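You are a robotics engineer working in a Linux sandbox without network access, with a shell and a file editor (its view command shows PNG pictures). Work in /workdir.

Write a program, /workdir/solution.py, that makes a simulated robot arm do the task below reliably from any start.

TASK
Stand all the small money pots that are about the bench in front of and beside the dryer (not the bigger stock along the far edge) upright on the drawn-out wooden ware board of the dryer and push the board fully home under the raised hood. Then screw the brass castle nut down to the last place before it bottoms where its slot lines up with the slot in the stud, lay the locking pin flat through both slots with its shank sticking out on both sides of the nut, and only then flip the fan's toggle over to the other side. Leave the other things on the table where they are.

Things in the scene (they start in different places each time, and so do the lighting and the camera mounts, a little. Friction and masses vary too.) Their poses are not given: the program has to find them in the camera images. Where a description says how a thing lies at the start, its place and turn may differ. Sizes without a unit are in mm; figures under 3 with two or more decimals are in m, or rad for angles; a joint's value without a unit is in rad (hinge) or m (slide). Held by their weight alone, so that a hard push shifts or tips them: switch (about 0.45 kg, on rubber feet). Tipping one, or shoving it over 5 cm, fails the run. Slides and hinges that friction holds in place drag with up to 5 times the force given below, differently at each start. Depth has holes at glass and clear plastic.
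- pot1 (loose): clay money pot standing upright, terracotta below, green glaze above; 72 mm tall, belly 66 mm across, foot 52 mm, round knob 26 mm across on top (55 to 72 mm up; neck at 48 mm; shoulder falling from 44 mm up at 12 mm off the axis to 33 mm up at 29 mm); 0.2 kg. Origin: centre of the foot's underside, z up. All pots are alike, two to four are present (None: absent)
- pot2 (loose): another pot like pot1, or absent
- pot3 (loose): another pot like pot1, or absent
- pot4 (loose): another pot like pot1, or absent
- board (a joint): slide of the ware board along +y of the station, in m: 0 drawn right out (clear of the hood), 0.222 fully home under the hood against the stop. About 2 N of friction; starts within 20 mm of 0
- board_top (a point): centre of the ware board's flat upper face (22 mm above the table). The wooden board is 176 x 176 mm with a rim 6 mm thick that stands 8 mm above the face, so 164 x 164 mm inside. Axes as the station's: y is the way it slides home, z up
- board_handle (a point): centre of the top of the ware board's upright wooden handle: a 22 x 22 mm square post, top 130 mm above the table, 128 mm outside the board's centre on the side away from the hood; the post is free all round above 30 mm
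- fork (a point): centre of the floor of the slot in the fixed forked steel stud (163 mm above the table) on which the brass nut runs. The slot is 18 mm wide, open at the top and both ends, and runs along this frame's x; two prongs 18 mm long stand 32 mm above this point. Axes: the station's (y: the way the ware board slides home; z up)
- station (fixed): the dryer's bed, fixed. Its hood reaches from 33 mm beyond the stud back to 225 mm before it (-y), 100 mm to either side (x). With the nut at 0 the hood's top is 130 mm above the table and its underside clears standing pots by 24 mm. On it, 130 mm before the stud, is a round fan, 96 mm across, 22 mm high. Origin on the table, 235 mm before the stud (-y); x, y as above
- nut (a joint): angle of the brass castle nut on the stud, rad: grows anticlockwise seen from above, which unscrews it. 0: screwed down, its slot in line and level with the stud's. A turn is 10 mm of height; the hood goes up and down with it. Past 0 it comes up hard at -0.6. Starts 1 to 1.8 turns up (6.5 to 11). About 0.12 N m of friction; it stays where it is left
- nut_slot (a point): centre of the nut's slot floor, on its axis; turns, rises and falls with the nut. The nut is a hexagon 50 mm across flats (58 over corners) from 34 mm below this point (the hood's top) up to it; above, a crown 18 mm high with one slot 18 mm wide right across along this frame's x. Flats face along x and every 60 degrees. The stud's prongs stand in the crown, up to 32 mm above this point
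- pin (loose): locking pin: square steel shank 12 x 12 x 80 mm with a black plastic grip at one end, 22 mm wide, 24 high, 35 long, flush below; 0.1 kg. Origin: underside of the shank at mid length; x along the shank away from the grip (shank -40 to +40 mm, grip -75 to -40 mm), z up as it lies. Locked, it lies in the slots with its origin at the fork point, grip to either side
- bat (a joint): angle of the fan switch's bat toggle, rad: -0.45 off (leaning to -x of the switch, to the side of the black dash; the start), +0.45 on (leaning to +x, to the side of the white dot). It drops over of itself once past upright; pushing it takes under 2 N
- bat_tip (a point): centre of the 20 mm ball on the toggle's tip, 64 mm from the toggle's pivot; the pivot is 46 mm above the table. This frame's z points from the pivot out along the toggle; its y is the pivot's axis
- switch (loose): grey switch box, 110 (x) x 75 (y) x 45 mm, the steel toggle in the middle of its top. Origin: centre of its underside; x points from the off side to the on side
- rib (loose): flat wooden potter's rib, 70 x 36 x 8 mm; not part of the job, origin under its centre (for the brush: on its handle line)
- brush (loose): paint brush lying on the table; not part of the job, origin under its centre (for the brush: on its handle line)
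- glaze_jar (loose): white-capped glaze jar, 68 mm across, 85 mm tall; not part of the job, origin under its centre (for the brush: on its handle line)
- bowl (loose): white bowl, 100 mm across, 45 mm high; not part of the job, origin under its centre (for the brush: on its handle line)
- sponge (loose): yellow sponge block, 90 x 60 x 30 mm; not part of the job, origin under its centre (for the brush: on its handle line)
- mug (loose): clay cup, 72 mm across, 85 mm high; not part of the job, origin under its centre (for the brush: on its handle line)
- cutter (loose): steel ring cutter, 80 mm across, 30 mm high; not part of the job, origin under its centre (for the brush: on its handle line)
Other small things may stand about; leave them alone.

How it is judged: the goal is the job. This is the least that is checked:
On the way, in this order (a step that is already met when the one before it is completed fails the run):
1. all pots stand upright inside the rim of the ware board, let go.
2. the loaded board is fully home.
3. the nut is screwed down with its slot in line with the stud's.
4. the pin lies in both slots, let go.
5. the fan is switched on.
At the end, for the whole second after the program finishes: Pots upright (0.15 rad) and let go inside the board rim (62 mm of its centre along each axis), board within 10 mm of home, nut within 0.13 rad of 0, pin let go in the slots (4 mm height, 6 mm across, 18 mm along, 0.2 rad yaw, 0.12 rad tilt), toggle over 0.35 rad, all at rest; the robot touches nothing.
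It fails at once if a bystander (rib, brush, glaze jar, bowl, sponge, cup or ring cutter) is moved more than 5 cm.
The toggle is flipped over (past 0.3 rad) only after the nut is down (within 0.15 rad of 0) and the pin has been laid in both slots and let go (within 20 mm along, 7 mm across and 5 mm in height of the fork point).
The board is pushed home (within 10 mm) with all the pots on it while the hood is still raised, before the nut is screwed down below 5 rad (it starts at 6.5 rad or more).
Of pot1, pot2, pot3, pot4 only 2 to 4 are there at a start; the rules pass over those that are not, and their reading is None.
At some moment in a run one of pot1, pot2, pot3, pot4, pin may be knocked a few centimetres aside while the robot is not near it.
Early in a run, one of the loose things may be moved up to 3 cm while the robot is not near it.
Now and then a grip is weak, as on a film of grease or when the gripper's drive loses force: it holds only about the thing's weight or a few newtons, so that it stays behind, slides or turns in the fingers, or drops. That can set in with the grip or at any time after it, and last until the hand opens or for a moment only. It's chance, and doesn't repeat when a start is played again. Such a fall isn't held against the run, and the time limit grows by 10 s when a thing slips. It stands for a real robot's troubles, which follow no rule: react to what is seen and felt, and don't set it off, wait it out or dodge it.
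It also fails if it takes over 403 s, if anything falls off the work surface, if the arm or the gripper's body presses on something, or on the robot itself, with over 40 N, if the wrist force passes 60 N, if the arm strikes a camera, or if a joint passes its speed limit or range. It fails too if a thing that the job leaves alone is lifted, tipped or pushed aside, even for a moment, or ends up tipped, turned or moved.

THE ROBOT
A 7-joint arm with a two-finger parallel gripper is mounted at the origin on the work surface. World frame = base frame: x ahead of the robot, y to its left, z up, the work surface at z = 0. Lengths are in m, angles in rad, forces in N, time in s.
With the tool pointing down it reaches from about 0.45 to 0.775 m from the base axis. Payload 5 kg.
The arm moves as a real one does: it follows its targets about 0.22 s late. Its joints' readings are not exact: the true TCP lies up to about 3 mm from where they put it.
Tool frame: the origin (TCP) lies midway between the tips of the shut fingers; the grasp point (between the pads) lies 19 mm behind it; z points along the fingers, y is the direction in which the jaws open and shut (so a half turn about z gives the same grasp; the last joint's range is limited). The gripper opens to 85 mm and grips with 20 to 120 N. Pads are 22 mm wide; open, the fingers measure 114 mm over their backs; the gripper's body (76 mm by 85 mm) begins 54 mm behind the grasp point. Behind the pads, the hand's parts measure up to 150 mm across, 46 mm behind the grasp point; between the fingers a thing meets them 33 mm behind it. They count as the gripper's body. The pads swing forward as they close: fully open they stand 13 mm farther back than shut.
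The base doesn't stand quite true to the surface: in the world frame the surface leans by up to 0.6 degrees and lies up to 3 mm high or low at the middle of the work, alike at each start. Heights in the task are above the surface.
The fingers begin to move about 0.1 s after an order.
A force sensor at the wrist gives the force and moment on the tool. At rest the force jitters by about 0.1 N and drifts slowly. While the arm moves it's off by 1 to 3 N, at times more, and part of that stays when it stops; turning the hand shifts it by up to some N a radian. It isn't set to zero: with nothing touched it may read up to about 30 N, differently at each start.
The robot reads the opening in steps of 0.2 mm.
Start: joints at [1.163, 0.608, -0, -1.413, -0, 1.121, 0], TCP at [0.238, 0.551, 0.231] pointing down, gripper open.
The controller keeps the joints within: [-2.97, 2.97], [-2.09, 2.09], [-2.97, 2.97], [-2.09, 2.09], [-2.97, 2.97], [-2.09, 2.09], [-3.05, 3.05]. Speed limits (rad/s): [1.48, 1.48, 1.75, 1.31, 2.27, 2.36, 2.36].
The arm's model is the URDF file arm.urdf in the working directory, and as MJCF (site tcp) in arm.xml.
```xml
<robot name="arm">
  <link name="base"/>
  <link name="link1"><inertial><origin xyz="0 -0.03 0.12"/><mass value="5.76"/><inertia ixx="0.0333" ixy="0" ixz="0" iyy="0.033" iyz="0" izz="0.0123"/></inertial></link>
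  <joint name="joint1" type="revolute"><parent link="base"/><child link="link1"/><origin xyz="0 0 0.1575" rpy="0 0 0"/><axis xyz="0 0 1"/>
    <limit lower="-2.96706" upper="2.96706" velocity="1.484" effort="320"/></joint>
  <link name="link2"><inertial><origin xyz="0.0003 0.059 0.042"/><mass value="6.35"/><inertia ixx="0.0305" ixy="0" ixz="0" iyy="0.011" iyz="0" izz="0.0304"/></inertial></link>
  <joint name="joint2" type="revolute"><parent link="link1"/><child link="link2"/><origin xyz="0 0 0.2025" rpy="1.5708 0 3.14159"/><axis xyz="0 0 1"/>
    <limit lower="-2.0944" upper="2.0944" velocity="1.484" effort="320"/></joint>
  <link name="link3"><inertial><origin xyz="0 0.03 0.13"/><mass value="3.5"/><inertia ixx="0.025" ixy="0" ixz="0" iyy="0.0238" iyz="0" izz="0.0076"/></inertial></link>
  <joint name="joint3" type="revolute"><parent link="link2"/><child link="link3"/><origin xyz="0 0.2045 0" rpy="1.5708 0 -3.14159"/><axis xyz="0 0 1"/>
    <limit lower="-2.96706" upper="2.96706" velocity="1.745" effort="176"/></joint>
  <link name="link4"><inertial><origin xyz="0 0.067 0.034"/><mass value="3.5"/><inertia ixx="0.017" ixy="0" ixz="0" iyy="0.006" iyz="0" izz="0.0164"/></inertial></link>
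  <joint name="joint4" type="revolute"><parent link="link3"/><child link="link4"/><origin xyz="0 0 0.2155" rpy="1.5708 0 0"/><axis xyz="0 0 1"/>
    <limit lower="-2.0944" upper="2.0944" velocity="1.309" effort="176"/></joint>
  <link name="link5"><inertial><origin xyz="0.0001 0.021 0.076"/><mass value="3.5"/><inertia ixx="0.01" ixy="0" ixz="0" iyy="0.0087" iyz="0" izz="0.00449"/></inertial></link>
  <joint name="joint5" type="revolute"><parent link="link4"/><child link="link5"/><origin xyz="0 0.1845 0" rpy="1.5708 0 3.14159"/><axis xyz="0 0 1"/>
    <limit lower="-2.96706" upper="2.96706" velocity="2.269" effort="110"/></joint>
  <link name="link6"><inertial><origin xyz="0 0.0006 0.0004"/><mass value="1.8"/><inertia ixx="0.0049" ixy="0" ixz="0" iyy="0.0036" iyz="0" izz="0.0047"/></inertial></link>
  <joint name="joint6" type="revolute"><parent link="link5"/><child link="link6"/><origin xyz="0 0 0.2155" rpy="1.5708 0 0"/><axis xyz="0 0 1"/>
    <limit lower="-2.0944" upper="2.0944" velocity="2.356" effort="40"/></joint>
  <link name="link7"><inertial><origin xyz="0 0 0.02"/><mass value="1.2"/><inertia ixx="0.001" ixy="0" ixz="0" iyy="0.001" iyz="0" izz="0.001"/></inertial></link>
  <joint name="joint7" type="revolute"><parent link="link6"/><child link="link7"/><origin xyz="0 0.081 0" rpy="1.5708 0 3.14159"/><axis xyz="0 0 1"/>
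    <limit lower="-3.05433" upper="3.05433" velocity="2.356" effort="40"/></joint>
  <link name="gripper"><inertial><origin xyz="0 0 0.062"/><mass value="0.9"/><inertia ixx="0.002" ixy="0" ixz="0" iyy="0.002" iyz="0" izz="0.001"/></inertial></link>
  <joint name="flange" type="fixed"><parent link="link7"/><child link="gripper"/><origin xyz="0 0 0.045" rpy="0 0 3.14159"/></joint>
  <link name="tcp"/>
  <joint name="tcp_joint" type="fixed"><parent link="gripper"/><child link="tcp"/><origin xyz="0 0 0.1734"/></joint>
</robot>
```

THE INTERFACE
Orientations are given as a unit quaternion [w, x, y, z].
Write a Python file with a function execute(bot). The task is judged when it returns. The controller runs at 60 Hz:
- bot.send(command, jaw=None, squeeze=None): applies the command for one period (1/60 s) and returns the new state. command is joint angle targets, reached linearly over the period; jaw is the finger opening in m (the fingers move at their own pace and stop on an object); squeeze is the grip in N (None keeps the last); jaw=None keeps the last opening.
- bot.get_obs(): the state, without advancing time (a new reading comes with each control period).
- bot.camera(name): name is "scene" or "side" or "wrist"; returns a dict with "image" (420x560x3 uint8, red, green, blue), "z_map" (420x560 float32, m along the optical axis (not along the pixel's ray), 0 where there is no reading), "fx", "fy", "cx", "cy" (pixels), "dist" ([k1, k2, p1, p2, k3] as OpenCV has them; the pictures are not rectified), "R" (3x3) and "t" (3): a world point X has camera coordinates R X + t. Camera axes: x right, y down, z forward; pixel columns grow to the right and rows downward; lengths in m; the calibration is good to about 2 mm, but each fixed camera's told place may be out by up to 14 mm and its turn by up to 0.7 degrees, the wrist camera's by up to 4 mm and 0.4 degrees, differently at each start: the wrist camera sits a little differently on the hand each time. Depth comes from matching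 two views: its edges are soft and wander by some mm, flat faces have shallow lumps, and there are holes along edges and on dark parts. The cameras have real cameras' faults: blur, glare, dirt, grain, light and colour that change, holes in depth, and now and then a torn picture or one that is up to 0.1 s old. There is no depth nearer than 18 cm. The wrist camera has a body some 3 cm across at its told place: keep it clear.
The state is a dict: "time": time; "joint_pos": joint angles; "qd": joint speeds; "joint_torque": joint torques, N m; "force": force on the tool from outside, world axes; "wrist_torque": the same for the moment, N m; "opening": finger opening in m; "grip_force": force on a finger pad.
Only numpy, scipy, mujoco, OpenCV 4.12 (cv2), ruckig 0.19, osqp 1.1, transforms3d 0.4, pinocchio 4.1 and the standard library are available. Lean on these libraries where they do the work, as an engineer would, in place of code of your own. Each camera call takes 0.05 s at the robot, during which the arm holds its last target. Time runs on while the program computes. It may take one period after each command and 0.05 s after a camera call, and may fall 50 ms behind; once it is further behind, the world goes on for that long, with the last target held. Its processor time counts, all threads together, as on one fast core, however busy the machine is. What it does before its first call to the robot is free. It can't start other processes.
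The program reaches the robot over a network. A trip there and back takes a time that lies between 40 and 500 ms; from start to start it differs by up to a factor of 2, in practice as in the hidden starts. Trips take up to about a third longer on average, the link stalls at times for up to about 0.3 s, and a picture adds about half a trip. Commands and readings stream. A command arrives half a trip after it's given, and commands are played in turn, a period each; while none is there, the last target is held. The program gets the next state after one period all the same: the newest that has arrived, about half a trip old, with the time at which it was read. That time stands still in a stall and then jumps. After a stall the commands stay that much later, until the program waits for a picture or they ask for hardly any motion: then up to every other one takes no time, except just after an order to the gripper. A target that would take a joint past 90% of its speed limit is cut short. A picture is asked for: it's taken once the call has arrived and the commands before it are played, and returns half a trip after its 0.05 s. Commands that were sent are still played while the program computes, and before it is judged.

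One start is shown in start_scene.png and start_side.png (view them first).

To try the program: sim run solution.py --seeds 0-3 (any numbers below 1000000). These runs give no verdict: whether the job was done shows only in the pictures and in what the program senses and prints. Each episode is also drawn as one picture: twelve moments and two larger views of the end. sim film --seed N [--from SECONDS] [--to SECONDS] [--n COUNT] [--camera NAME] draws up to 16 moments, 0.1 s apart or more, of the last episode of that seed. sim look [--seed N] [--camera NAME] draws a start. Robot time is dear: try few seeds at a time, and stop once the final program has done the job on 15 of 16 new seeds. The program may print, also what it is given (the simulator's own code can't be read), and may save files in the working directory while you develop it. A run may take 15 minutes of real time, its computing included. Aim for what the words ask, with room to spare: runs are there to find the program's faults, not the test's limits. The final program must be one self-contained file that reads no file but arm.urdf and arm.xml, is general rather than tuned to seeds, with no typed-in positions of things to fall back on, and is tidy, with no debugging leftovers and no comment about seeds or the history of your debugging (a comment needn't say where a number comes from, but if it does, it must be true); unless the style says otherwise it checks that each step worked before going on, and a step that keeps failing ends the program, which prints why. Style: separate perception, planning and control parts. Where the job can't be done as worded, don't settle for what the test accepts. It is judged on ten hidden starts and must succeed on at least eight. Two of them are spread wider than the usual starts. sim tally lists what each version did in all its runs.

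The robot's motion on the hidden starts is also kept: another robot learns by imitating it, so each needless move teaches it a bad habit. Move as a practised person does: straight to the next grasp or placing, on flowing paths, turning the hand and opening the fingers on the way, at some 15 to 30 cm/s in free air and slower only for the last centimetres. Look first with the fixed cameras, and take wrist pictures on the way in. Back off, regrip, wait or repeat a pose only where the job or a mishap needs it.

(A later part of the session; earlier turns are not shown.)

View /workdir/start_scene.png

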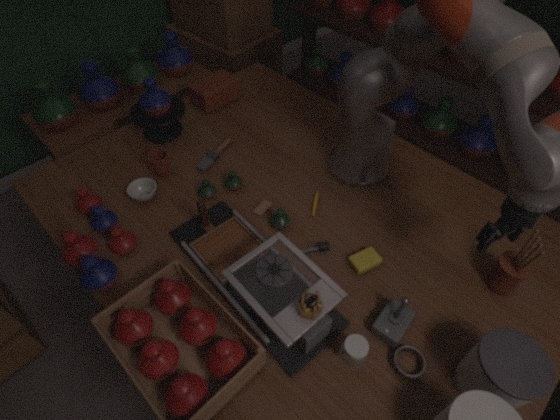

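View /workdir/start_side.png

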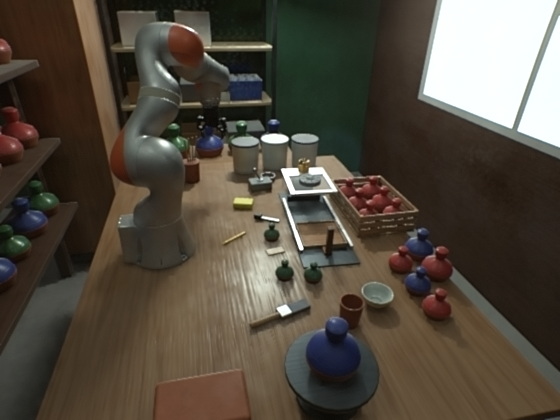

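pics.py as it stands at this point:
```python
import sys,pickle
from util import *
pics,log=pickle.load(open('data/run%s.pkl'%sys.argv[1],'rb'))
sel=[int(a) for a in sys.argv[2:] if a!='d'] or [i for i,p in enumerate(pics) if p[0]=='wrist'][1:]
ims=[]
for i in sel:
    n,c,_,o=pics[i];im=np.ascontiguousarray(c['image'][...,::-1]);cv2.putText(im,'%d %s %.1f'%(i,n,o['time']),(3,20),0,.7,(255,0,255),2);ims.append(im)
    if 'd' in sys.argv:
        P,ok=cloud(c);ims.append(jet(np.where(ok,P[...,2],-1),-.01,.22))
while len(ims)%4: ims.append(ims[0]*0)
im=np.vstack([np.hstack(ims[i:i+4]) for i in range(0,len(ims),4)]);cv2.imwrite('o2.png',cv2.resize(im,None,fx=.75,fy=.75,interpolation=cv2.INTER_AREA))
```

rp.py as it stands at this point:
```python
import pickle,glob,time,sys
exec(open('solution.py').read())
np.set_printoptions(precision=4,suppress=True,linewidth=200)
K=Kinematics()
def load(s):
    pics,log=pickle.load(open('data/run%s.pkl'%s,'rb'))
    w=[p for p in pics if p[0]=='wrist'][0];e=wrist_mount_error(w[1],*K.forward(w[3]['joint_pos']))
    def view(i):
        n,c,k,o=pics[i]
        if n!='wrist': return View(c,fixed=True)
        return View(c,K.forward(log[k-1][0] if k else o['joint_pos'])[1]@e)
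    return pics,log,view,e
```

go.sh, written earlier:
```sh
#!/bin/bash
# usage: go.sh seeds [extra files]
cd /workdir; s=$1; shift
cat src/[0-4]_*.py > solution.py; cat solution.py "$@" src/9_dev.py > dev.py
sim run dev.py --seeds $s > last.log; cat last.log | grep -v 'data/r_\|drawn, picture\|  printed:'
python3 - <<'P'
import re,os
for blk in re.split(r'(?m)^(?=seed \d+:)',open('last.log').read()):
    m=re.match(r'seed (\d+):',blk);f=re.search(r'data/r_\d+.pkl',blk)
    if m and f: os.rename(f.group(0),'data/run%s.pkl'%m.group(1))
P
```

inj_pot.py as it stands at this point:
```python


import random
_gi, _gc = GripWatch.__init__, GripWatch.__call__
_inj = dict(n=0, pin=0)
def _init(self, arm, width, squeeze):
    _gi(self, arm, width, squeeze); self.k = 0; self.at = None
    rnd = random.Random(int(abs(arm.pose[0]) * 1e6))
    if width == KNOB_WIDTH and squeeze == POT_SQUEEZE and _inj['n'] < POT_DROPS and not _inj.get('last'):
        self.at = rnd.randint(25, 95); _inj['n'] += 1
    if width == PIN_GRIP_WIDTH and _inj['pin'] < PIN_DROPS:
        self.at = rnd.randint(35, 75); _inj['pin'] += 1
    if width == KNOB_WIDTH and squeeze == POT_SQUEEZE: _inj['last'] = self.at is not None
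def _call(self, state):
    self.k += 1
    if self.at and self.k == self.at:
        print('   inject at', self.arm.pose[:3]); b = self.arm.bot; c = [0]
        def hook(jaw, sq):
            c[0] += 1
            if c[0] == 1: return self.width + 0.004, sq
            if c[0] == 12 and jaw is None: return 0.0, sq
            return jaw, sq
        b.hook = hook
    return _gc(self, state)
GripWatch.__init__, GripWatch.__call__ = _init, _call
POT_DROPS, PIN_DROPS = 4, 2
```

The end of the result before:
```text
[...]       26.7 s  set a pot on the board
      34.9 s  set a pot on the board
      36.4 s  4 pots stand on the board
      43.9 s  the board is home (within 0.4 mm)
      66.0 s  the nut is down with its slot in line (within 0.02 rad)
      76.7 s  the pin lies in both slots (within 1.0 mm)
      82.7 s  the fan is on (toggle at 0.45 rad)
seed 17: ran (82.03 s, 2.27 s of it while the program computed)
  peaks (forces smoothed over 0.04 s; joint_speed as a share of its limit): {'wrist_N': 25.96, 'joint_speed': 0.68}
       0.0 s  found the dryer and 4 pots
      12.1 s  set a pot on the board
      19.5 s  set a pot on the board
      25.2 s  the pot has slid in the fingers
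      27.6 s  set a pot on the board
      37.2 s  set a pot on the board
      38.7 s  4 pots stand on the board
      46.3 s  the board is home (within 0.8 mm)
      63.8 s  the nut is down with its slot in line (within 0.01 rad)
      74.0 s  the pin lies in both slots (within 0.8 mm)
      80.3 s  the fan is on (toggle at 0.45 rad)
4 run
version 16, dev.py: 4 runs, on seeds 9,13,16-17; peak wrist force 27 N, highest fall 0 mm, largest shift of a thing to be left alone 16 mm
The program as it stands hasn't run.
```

```bash
cd /workdir && python3 plot.py 16; python3 pics.py 16
```

View /workdir/o.png

View /workdir/o2.png

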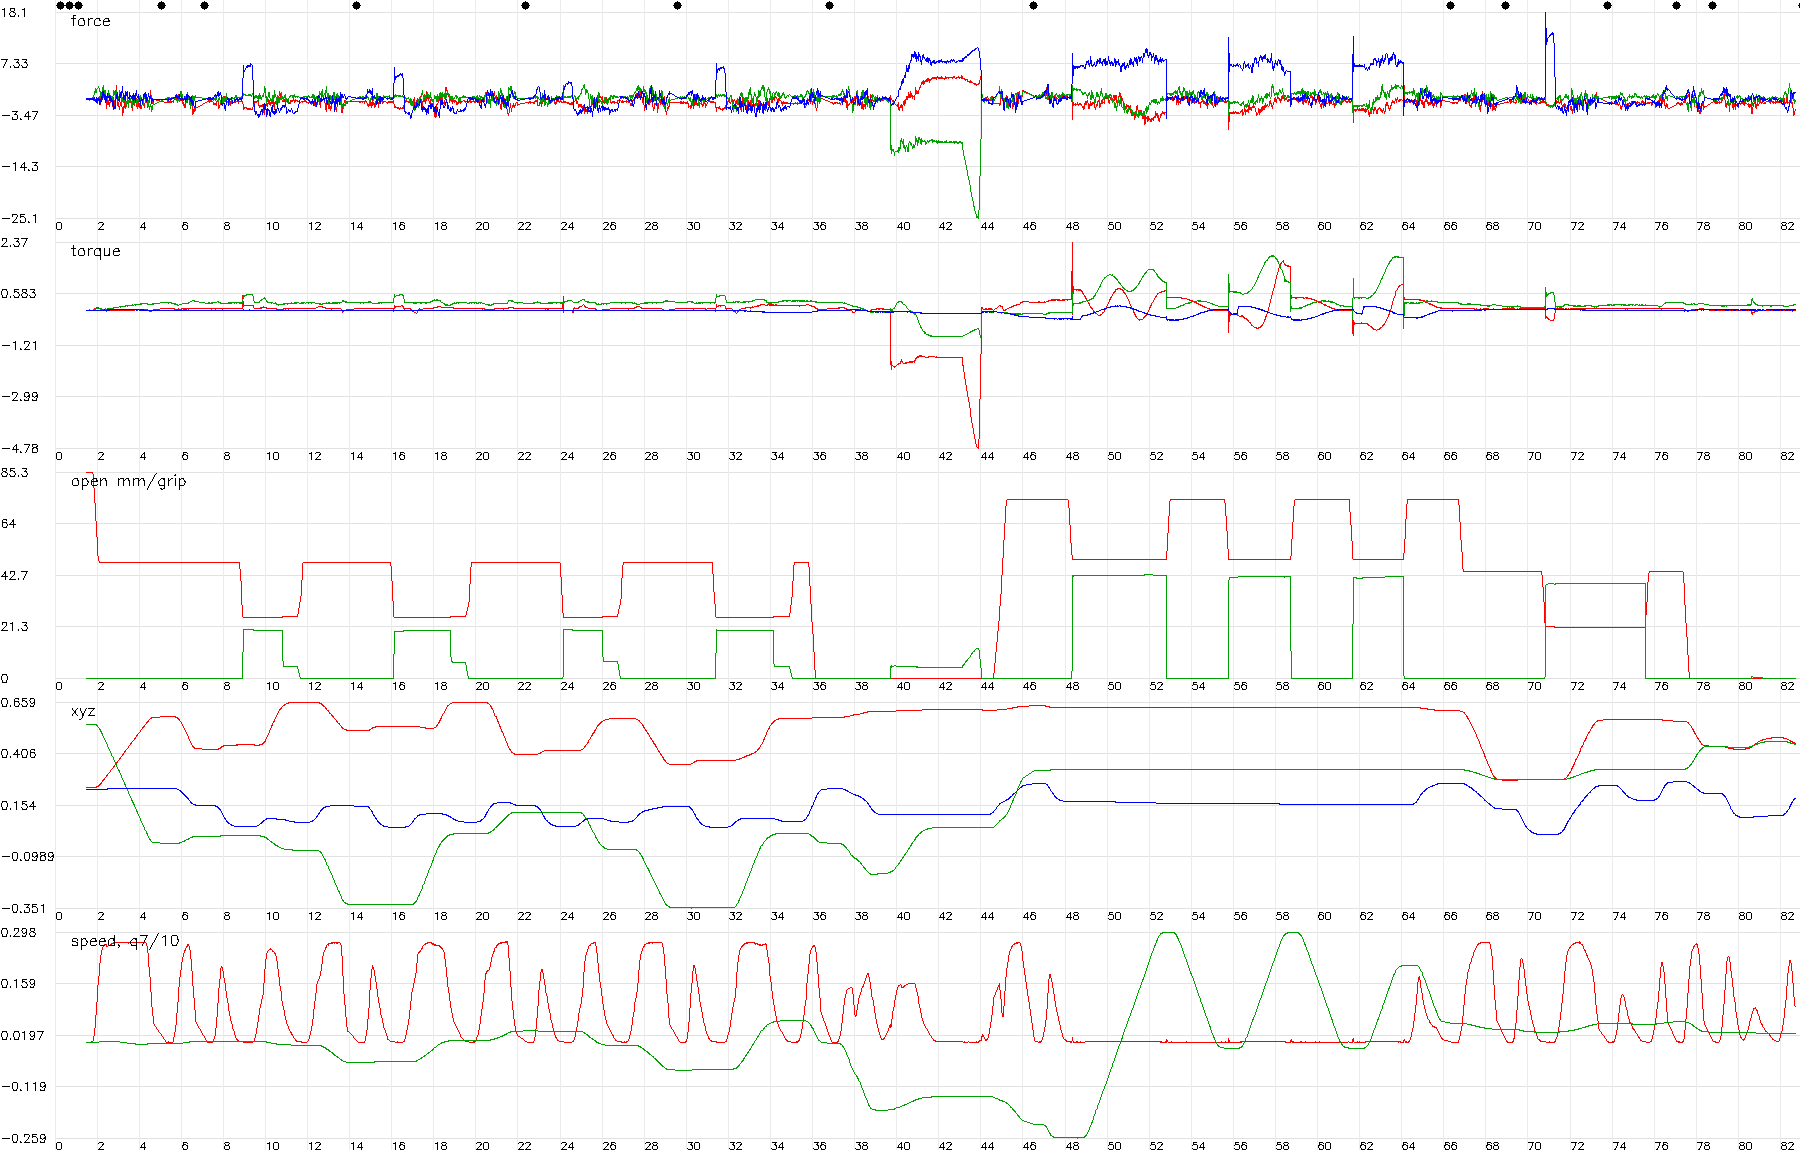

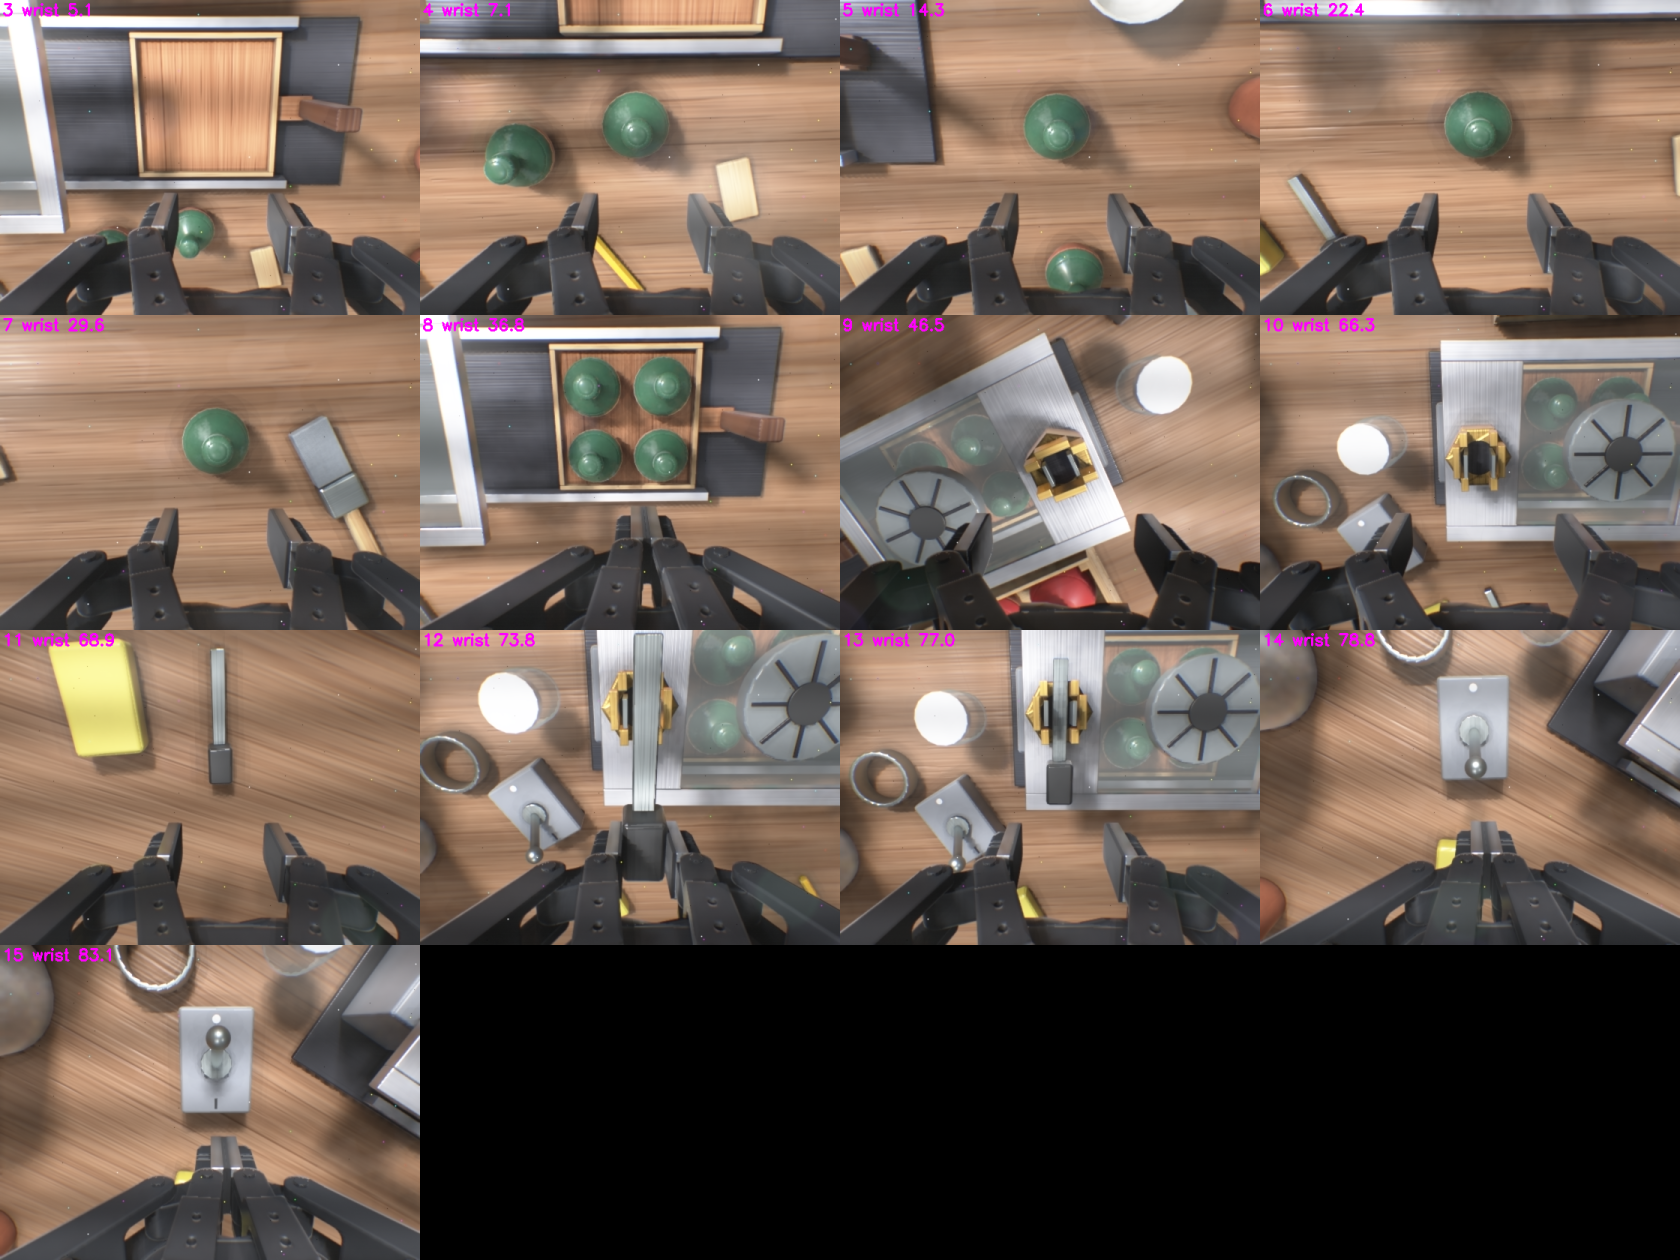

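```bash
cd /workdir && sed -i 's/POT_DROPS, PIN_DROPS = .*/POT_DROPS, PIN_DROPS = 2, 1/; s/rnd.randint(25, 95)/rnd.randint(40, 120)/; s/rnd.randint(35, 75)/rnd.randint(45, 110)/' inj_pot.py && ./go.sh 40-43 inj_pot.py
```

```text
seed 40: ran (77.0 s, 1.5 s of it while the program computed)
  peaks (forces smoothed over 0.04 s; joint_speed as a share of its limit): {'wrist_N': 49.89, 'joint_speed': 0.68}
       0.0 s  found the dryer and 2 pots
       inject at [ 0.5693 -0.2246  0.086 ]
      10.8 s  the pot has slid in the fingers
      12.0 s  set a pot on the board
      18.1 s  set a pot on the board
       inject at [ 0.5709 -0.0673  0.0873]
      24.9 s  set a pot on the board
      26.4 s  2 pots stand on the board
      33.8 s  the board is home (within 0.2 mm)
      53.3 s  the nut is down with its slot in line (within 0.00 rad)
       inject at [0.5222 0.2145 0.2241]
      60.9 s  the pin slipped from the fingers
      69.3 s  the pin lies in both slots (within 1.1 mm)
      75.3 s  the fan is on (toggle at 0.44 rad)
seed 41: ran (97.08 s, 2.23 s of it while the program computed)
  peaks (forces smoothed over 0.04 s; joint_speed as a share of its limit): {'wrist_N': 43.24, 'joint_speed': 0.68}
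       0.0 s  found the dryer and 2 pots
       inject at [ 0.5966 -0.1074  0.0861]
      12.1 s  set a pot on the board
      20.0 s  set a pot on the board
      21.9 s  2 pots stand on the board
      30.1 s  the board is home (within 0.8 mm)
      46.8 s  the nut is down with its slot in line (within 0.01 rad)
       inject at [0.464  0.2336 0.1916]
      53.4 s  the pin slipped from the fingers
      61.9 s  the pin has fallen over: rolling it upright
      71.4 s  the pin has fallen over: rolling it upright
      88.0 s  the pin lies in both slots (within 0.8 mm)
      95.4 s  the fan is on (toggle at 0.46 rad)
seed 42: ran (82.37 s, 2.06 s of it while the program computed)
  peaks (forces smoothed over 0.04 s; joint_speed as a share of its limit): {'wrist_N': 23.5, 'joint_speed': 0.68}
       0.0 s  found the dryer and 3 pots
       inject at [ 0.4641 -0.0036  0.0875]
      10.6 s  the pot slipped from the fingers
      17.0 s  set a pot on the board
       inject at [ 0.5027 -0.231   0.0859]
      23.0 s  the pot has slid in the fingers
      24.8 s  set a pot on the board
      34.5 s  set a pot on the board
      35.9 s  3 pots stand on the board
      43.6 s  the board is home (within 0.4 mm)
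      59.1 s  the nut is down with its slot in line (within 0.04 rad)
       inject at [0.3653 0.202  0.1268]
      65.5 s  the pin slipped from the fingers
      74.7 s  the pin lies in both slots (within 0.7 mm)
      80.7 s  the fan is on (toggle at 0.45 rad)
seed 43: ran (113.76 s, 2.96 s of it while the program computed)
  peaks (forces smoothed over 0.04 s; joint_speed as a share of its limit): {'wrist_N': 23.52, 'joint_speed': 0.68}
       0.0 s  found the dryer and 4 pots
      10.8 s  the pot slipped from the fingers
      15.7 s  the pot has slid in the fingers
      18.5 s  set a pot on the board
       inject at [ 0.5687 -0.1094  0.0891]
      26.9 s  the pot slipped from the fingers
      32.6 s  set a pot on the board
      39.8 s  set a pot on the board
      48.0 s  set a pot on the board
      49.5 s  4 pots stand on the board
      57.2 s  the board is home (within 1.1 mm)
      72.1 s  the nut is down with its slot in line (within 0.01 rad)
       inject at [0.4953 0.189  0.2156]
      80.3 s  the pin slipped from the fingers
      87.8 s  the pin has fallen over: rolling it upright
     105.8 s  the pin lies in both slots (within 0.8 mm)
     111.9 s  the fan is on (toggle at 0.45 rad)
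4 run
version 17, dev.py: 4 runs, on seeds 40-43; peak wrist force 50 N, highest fall 77 mm, largest shift of a thing to be left alone 164 mm
The program as it stands hasn't run.
```

```bash
cd /workdir && python3 - <<'E'
from rp import *
for s in (40,41):
    pics,log,view,e=load(s)
    F=np.array([l[2]['force'] for l in log]);F-=F[0];i=np.linalg.norm(F,axis=1).argmax()
    for q,j,o in log[i-60:i+20:4]:
        print(s,'%.2f'%o['time'],K.forward(q)[0],K.forward(o['joint_pos'])[0],(o['force']-log[0][2]['force']).round(1),'%.4f %.1f'%(o['opening'],o['grip_force']))
import os
fs=sorted(glob.glob('pics/film_*_4[0-3].png'),key=os.path.getmtime)[-4:];print(fs)
rows=[]
for f in sorted(fs):
    im=cv2.imread(f);rows.append(np.hstack([cv2.resize(im[:225,:300],None,fx=2,fy=2),cv2.resize(im[450:675,900:],None,fx=2,fy=2),im[675:,600:]]))
cv2.imwrite('o.png',np.vstack(rows))
E
```

View /workdir/o.png

```text
40 10.93 [ 0.5871 -0.1654  0.0817] [ 0.5865 -0.1675  0.0835] [-0.  -0.2 -2.3] 0.0257 19.9
40 10.99 [ 0.5875 -0.1642  0.0797] [ 0.5866 -0.167   0.0834] [-0.1  0.1 -1.8] 0.0257 19.9
40 11.06 [ 0.5879 -0.1627  0.0774] [ 0.5867 -0.1668  0.0834] [-0.2 -0.5 -1.7] 0.0257 19.9
40 11.12 [ 0.5884 -0.1613  0.075 ] [ 0.5867 -0.1665  0.0832] [-0.2 -0.6 -1.8] 0.0257 19.9
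40 11.19 [ 0.5888 -0.16    0.073 ] [ 0.5869 -0.1661  0.0826] [ 0.  -0.2 -1.8] 0.0257 19.9
40 11.26 [ 0.5891 -0.159   0.0714] [ 0.5873 -0.1656  0.0818] [-0.1 -3.7 16.7] 0.0257 21.5
40 11.32 [ 0.5893 -0.1583  0.0704] [ 0.5883 -0.1652  0.0811] [-0.5 -7.1 39.8] 0.0257 22.9
40 11.39 [ 0.5894 -0.158   0.0698] [ 0.589  -0.1644  0.0799] [-0.4 -7.5 34.9] 0.0257 18.6
40 11.46 [ 0.5894 -0.1579  0.0697] [ 0.5892 -0.163   0.0779] [-2.3 -5.8 38.3] 0.0257 18.1
40 11.52 [ 0.5894 -0.158   0.0699] [ 0.5895 -0.1621  0.0764] [-2.1 -6.2 40.1] 0.0257 18.6
40 11.59 [ 0.5893 -0.1581  0.07  ] [ 0.5899 -0.161   0.0746] [-2.1 -6.  39.7] 0.0257 19.0
40 11.66 [ 0.5893 -0.1581  0.07  ] [ 0.5901 -0.1602  0.0734] [-1.1 -5.9 38.4] 0.0257 19.0
40 11.72 [ 0.5893 -0.1581  0.07  ] [ 0.5902 -0.1597  0.0727] [-2.6 -6.2 40.3] 0.0257 19.5
40 11.79 [ 0.5893 -0.1581  0.07  ] [ 0.5904 -0.1594  0.0722] [-3.2 -6.5 44.3] 0.0257 20.9
40 11.86 [ 0.5893 -0.1581  0.07  ] [ 0.5905 -0.1593  0.072 ] [-3.3 -6.1 47.6] 0.0257 21.6
40 11.93 [ 0.5893 -0.1581  0.07  ] [ 0.5906 -0.1592  0.072 ] [-3.8 -5.9 50. ] 0.0257 21.8
40 11.99 [ 0.5893 -0.1581  0.0701] [ 0.5906 -0.1591  0.0719] [ 1.4 -5.5 23.5] 0.0262 8.8
40 12.06 [ 0.5893 -0.1581  0.0713] [ 0.5896 -0.1584  0.0705] [-0.7  0.2 -0.5] 0.0352 0.0
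40 12.12 [ 0.5893 -0.1581  0.0744] [ 0.5894 -0.1582  0.0701] [-0.2 -0.3  0. ] 0.0452 0.0
40 12.19 [ 0.5893 -0.1581  0.0791] [ 0.5893 -0.1581  0.07  ] [-0.7  0.  -0.2] 0.0480 0.0
41 10.80 [ 0.583  -0.0994  0.0897] [ 0.4841 -0.0303  0.0897] [ 1.3 -0.7 -0.9] 0.0249 20.7
41 10.87 [ 0.5898 -0.1034  0.089 ] [ 0.4976 -0.0416  0.0897] [ 0.2 -1.7 -1.8] 0.0249 20.7
41 10.94 [ 0.595  -0.1066  0.0876] [ 0.5138 -0.0535  0.0897] [-0.7 -0.6 -0.4] 0.0249 20.7
41 11.00 [ 0.599  -0.109   0.0858] [ 0.5267 -0.0623  0.0897] [-0.7 -1.4 -0.4] 0.0249 20.7
41 11.07 [ 0.6018 -0.1107  0.0836] [ 0.5414 -0.0719  0.0897] [ 2.  -1.6 -2.9] 0.0249 20.7
41 11.14 [ 0.6035 -0.1117  0.081 ] [ 0.5564 -0.0815  0.0897] [ 2.5 -0.6 -1.8] 0.0249 20.7
41 11.21 [ 0.6041 -0.112   0.0782] [ 0.5677 -0.0888  0.0896] [ 2.   0.5 -0.9] 0.0249 20.7
41 11.28 [ 0.6037 -0.1118  0.0756] [ 0.577  -0.0947  0.0891] [ 0.9 -0.2 -1.3] 0.0249 20.7
41 11.33 [ 0.6033 -0.1116  0.0737] [ 0.5837 -0.099   0.0884] [ 1.  -1.3 -1. ] 0.0249 20.7
41 11.40 [ 0.6032 -0.1114  0.0723] [ 0.5898 -0.103   0.0872] [ 1.1 -0.9 -1.7] 0.0256 5.4
41 11.47 [ 0.6032 -0.1114  0.0716] [ 0.5952 -0.1063  0.0854] [ 1.  -0.1  0.3] 0.0282 0.0
41 11.53 [ 0.6033 -0.1115  0.0714] [ 0.5982 -0.1082  0.0837] [ 1.8 -0.   0.5] 0.0289 0.0
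41 11.61 [ 0.6033 -0.1115  0.0715] [ 0.6006 -0.1098  0.0811] [ 0.7  0.1 -0.1] 0.0289 0.0
41 11.68 [ 0.6033 -0.1115  0.0717] [ 0.6017 -0.1106  0.0789] [-10.2   4.   36.6] 0.0247 20.9
41 11.74 [ 0.6033 -0.1115  0.0717] [ 0.6026 -0.111   0.0776] [-12.3   2.9  40.4] 0.0247 22.1
41 11.81 [ 0.6033 -0.1115  0.0717] [ 0.603  -0.1113  0.0761] [-12.7   2.6  43.7] 0.0249 23.2
41 11.88 [ 0.6033 -0.1115  0.0717] [ 0.6033 -0.1114  0.0745] [-0.8  0.4  0.2] 0.0247 21.4
41 11.93 [ 0.6033 -0.1115  0.0717] [ 0.6032 -0.1114  0.0731] [0.4 0.2 0.8] 0.0252 9.9
41 12.01 [ 0.6033 -0.1115  0.0717] [ 0.6032 -0.1114  0.0724] [-0.1  0.2  0.7] 0.0254 6.1
41 12.12 [ 0.6033 -0.1115  0.0717] [ 0.6032 -0.1115  0.0719] [-0.1 -0.   0.6] 0.0254 5.9
['pics/film_60_40.png', 'pics/film_60_41.png', 'pics/film_60_42.png', 'pics/film_60_43.png']
```

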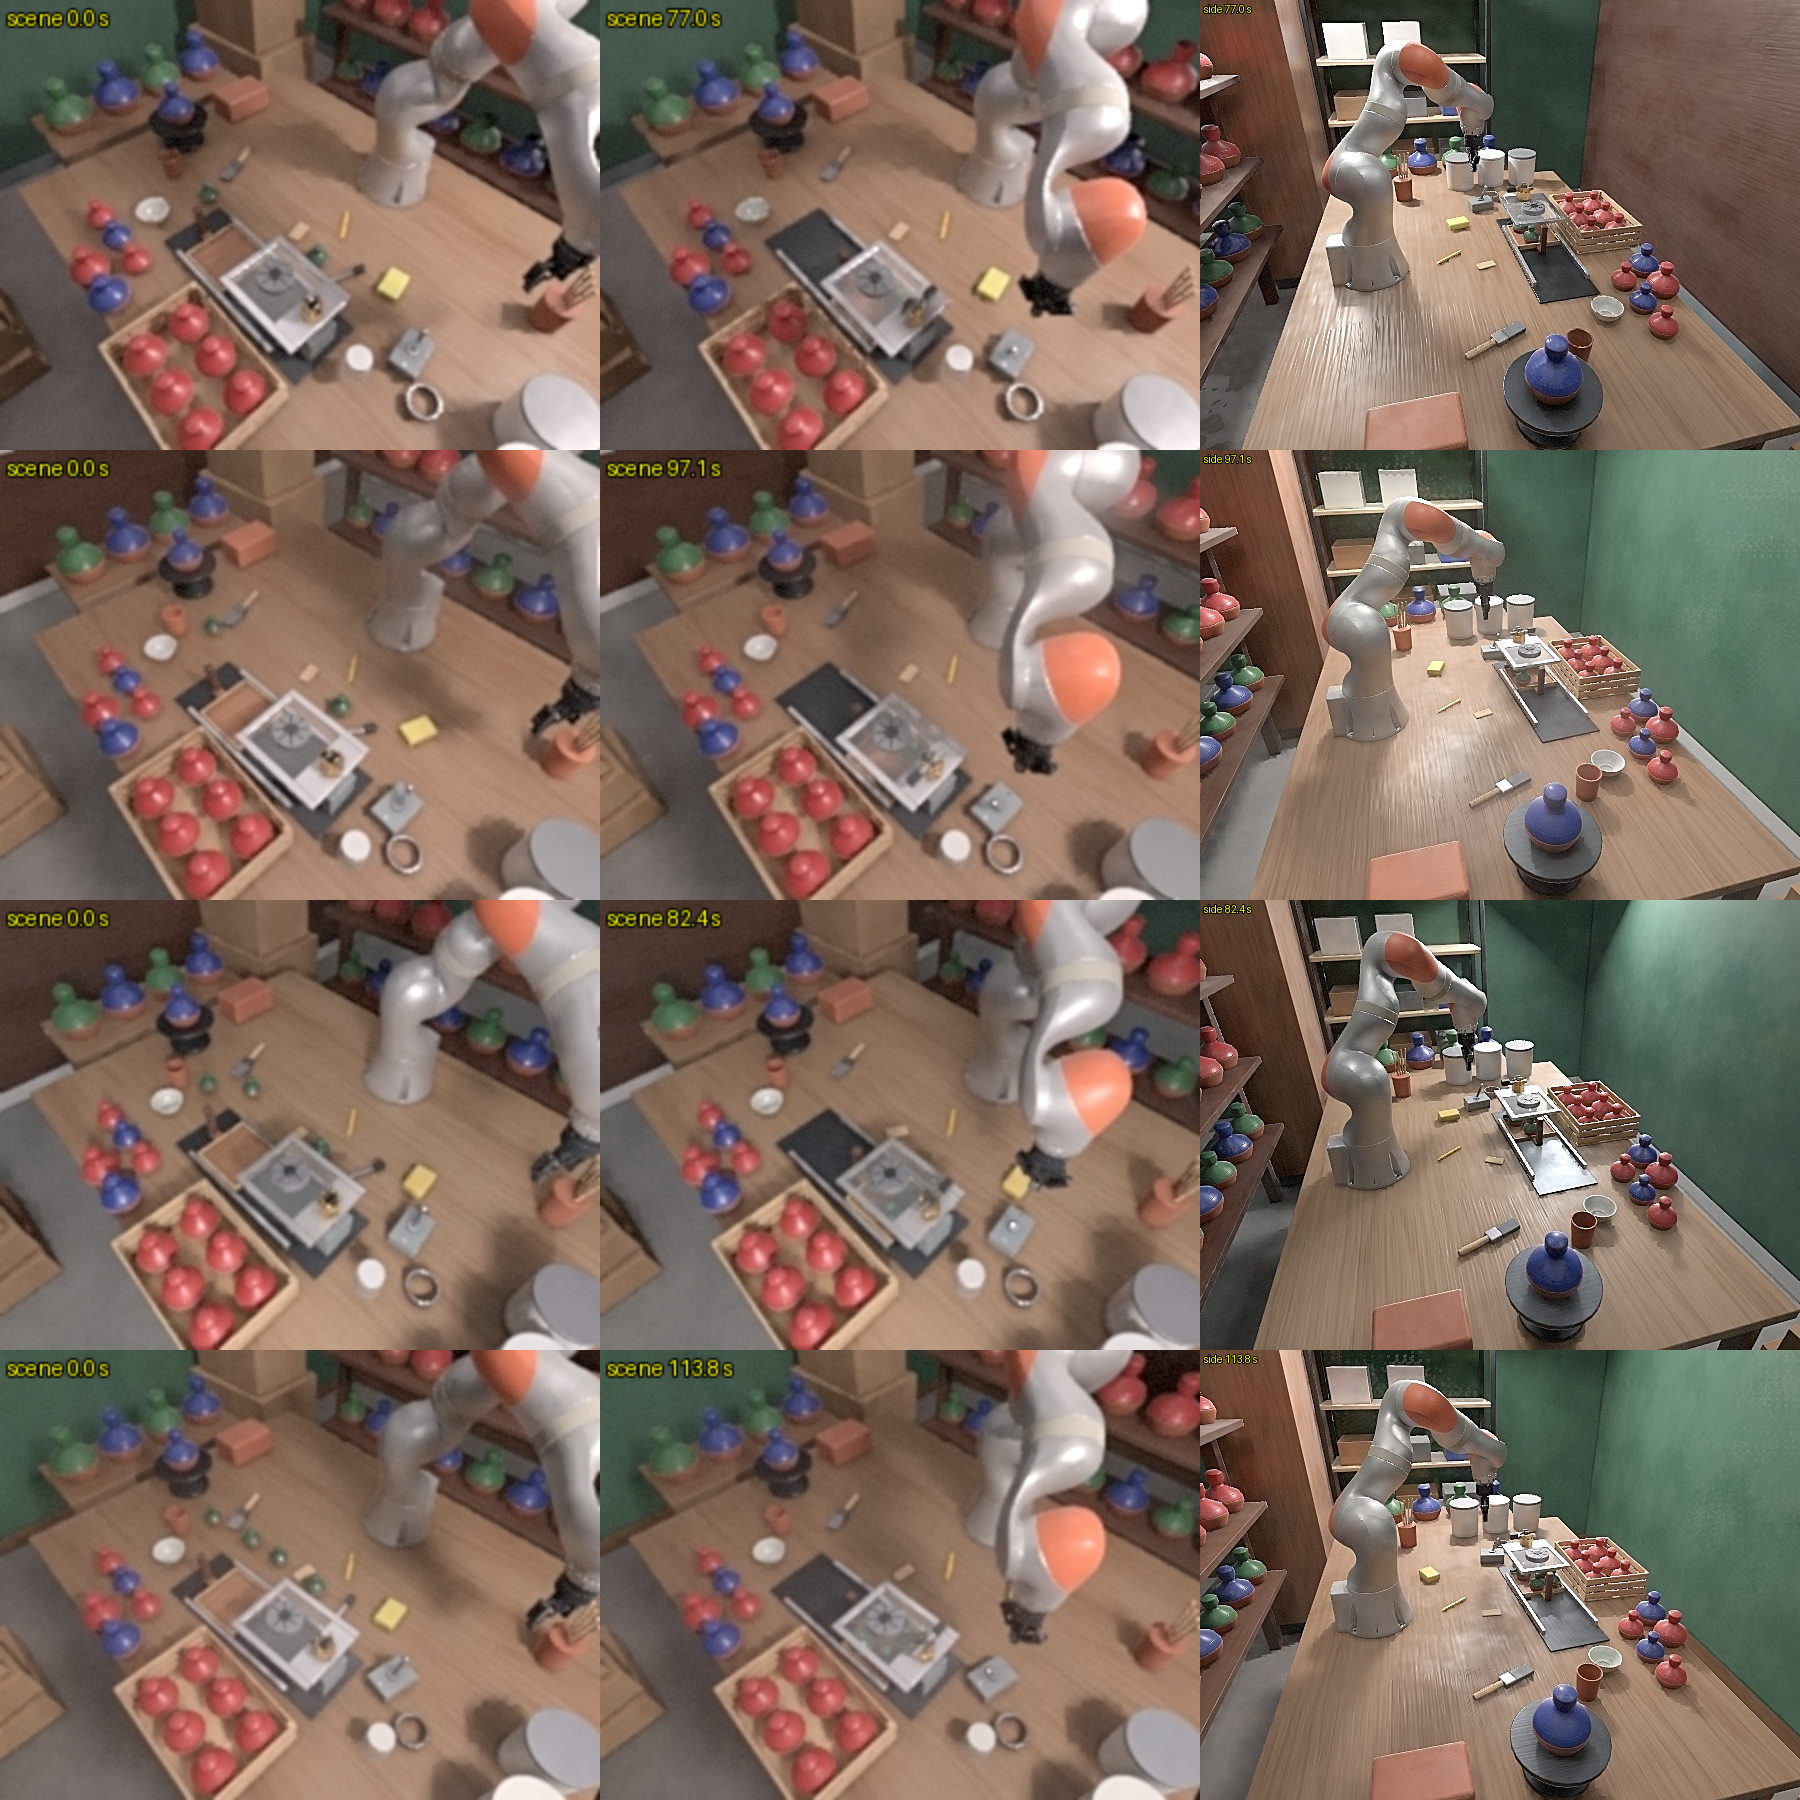

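```bash
cd /workdir && python3 - <<'E'
from rp import *
for s in (40,41,42,43):
    pics,log,view,e=load(s)
    for i,p in enumerate(pics):
        v=view(i);im=p[1]['image'].astype(float)
        m=v.band(0.02,0.07)&(im[...,1]>0.85*im[...,0])&(im[...,2]<0.68*im[...,1])&(im[...,0]>0.9*im[...,1])&v.around((0.35,0.35),0.3)
        b=v.blobs(m,0.006)
        if b and b[0][1]>0.003: print(s,i,p[0],'%.1f'%p[3]['time'],*[np.round(x,3) for x in outline(b[0][0])])
E
python3 pics.py 41 $(seq 8 23)
```

```text
40 0 scene 0.2 [0.35  0.268] 0.094 0.062 0.276
40 9 scene 27.0 [0.349 0.269] 0.097 0.06 0.193
40 19 wrist 71.4 [0.353 0.274] 0.071 0.062 0.217
41 0 scene 0.2 [0.317 0.304] 0.092 0.063 2.814
41 7 scene 22.6 [0.316 0.302] 0.091 0.059 2.814
43 14 wrist 74.7 [0.331 0.233] 0.092 0.059 0.153
43 21 wrist 98.1 [0.198 0.259] 0.088 0.061 1.99
Traceback (most recent call last):
  File "/workdir/pics.py", line 7, in <module>
    n,c,_,o=pics[i];im=np.ascontiguousarray(c['image'][...,::-1]);cv2.putText(im,'%d %s %.1f'%(i,n,o['time']),(3,20),0,.7,(255,0,255),2);ims.append(im)
            ~~~~^^^
IndexError: list index out of range
```

```bash
cd /workdir && sim film --seed 43 --from 79.5 --to 97 --n 16 --camera scene; python3 pics.py 43 $(seq 14 21); python3 plot.py 43 78 100
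```

View /workdir/pics/part_9_43.png

View /workdir/o2.png

```text
picture: /workdir/pics/part_9_43.png
```

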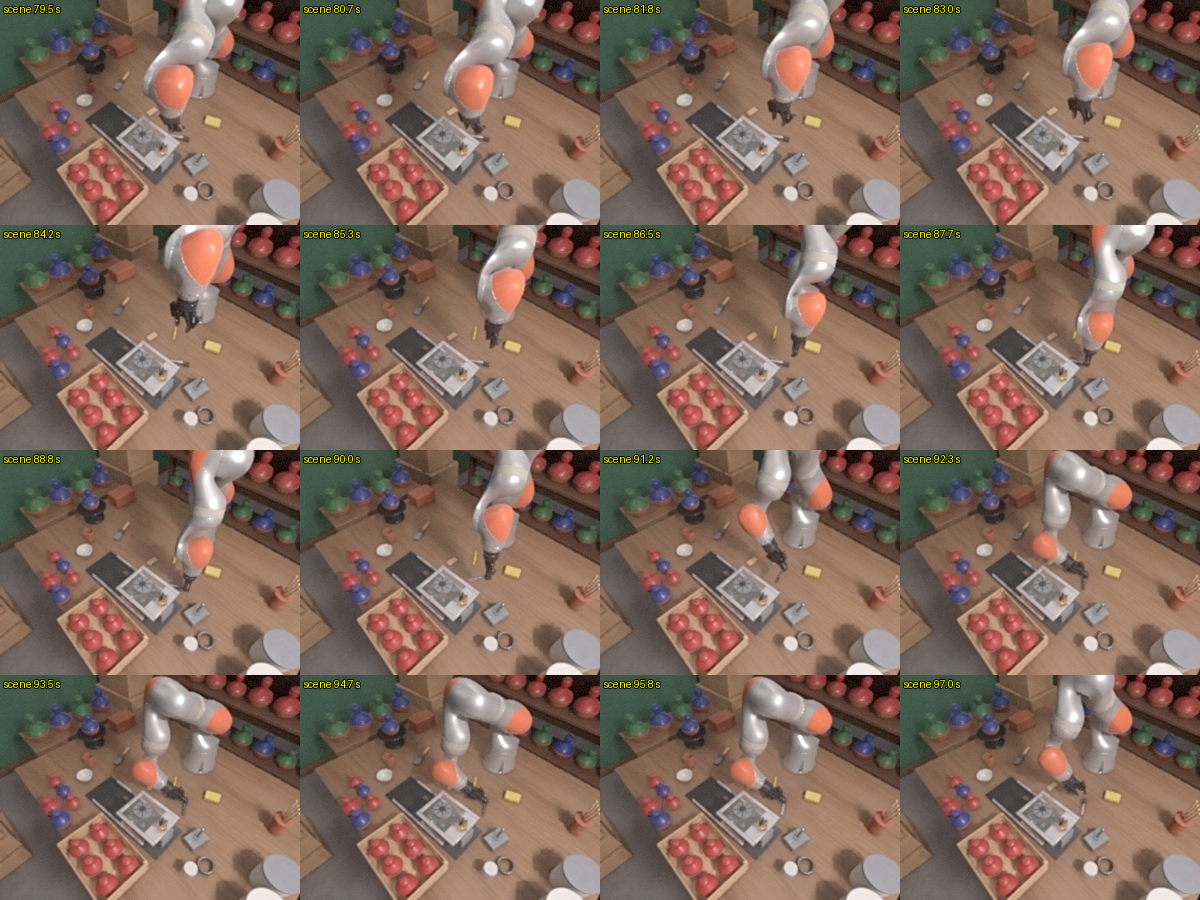

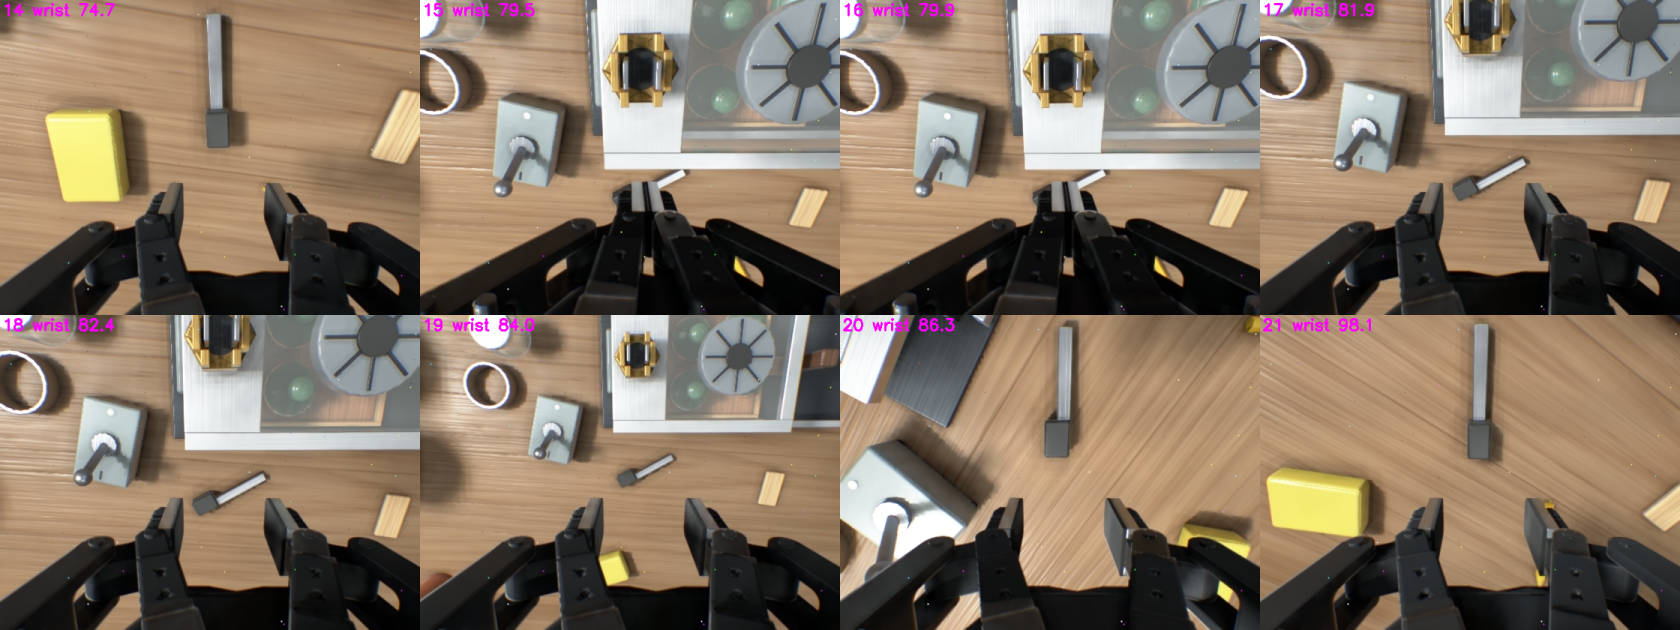

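```bash
cd /workdir && sim film --seed 43 --from 76.6 --to 79.6 --n 16 --camera side; python3 - <<'E'
from rp import *
pics,log,view,e=load(43)
d=fit_dryer(view(3),find_dryer(view(0)));d=replace(d,board=BOARD_HOME,lift=0)
for i in (17,18,19,20):
    v=view(i);print(i,v.eye,find_pins(v,d,PIN_ANY_WAY))
    height = cv2.medianBlur(np.where(v.valid, v.height, 0).astype(np.float32), 5)
    m=v.around((0.47,0.21),0.08)&v.valid&(v.height>0.015)&(v.height<0.04)
    print(m.sum(),(m&v.solid).sum(),(m&v.grey).sum(),(m&(v.shade<-0.1)).sum(),(m&(cv2.morphologyEx(height, cv2.MORPH_GRADIENT, np.ones((3, 3), np.uint8)) < 0.002)).sum(), list(_pin_grips(v,m&v.solid,height)),v.plane)
E
```

View /workdir/pics/part_10_43.png

```text
picture: /workdir/pics/part_10_43.png
17 [0.5682 0.2327 0.4092] []
Traceback (most recent call last):
  File "<stdin>", line 8, in <module>
NameError: name '_pin_grips' is not defined. Did you mean: 'pin_grasps'?
```

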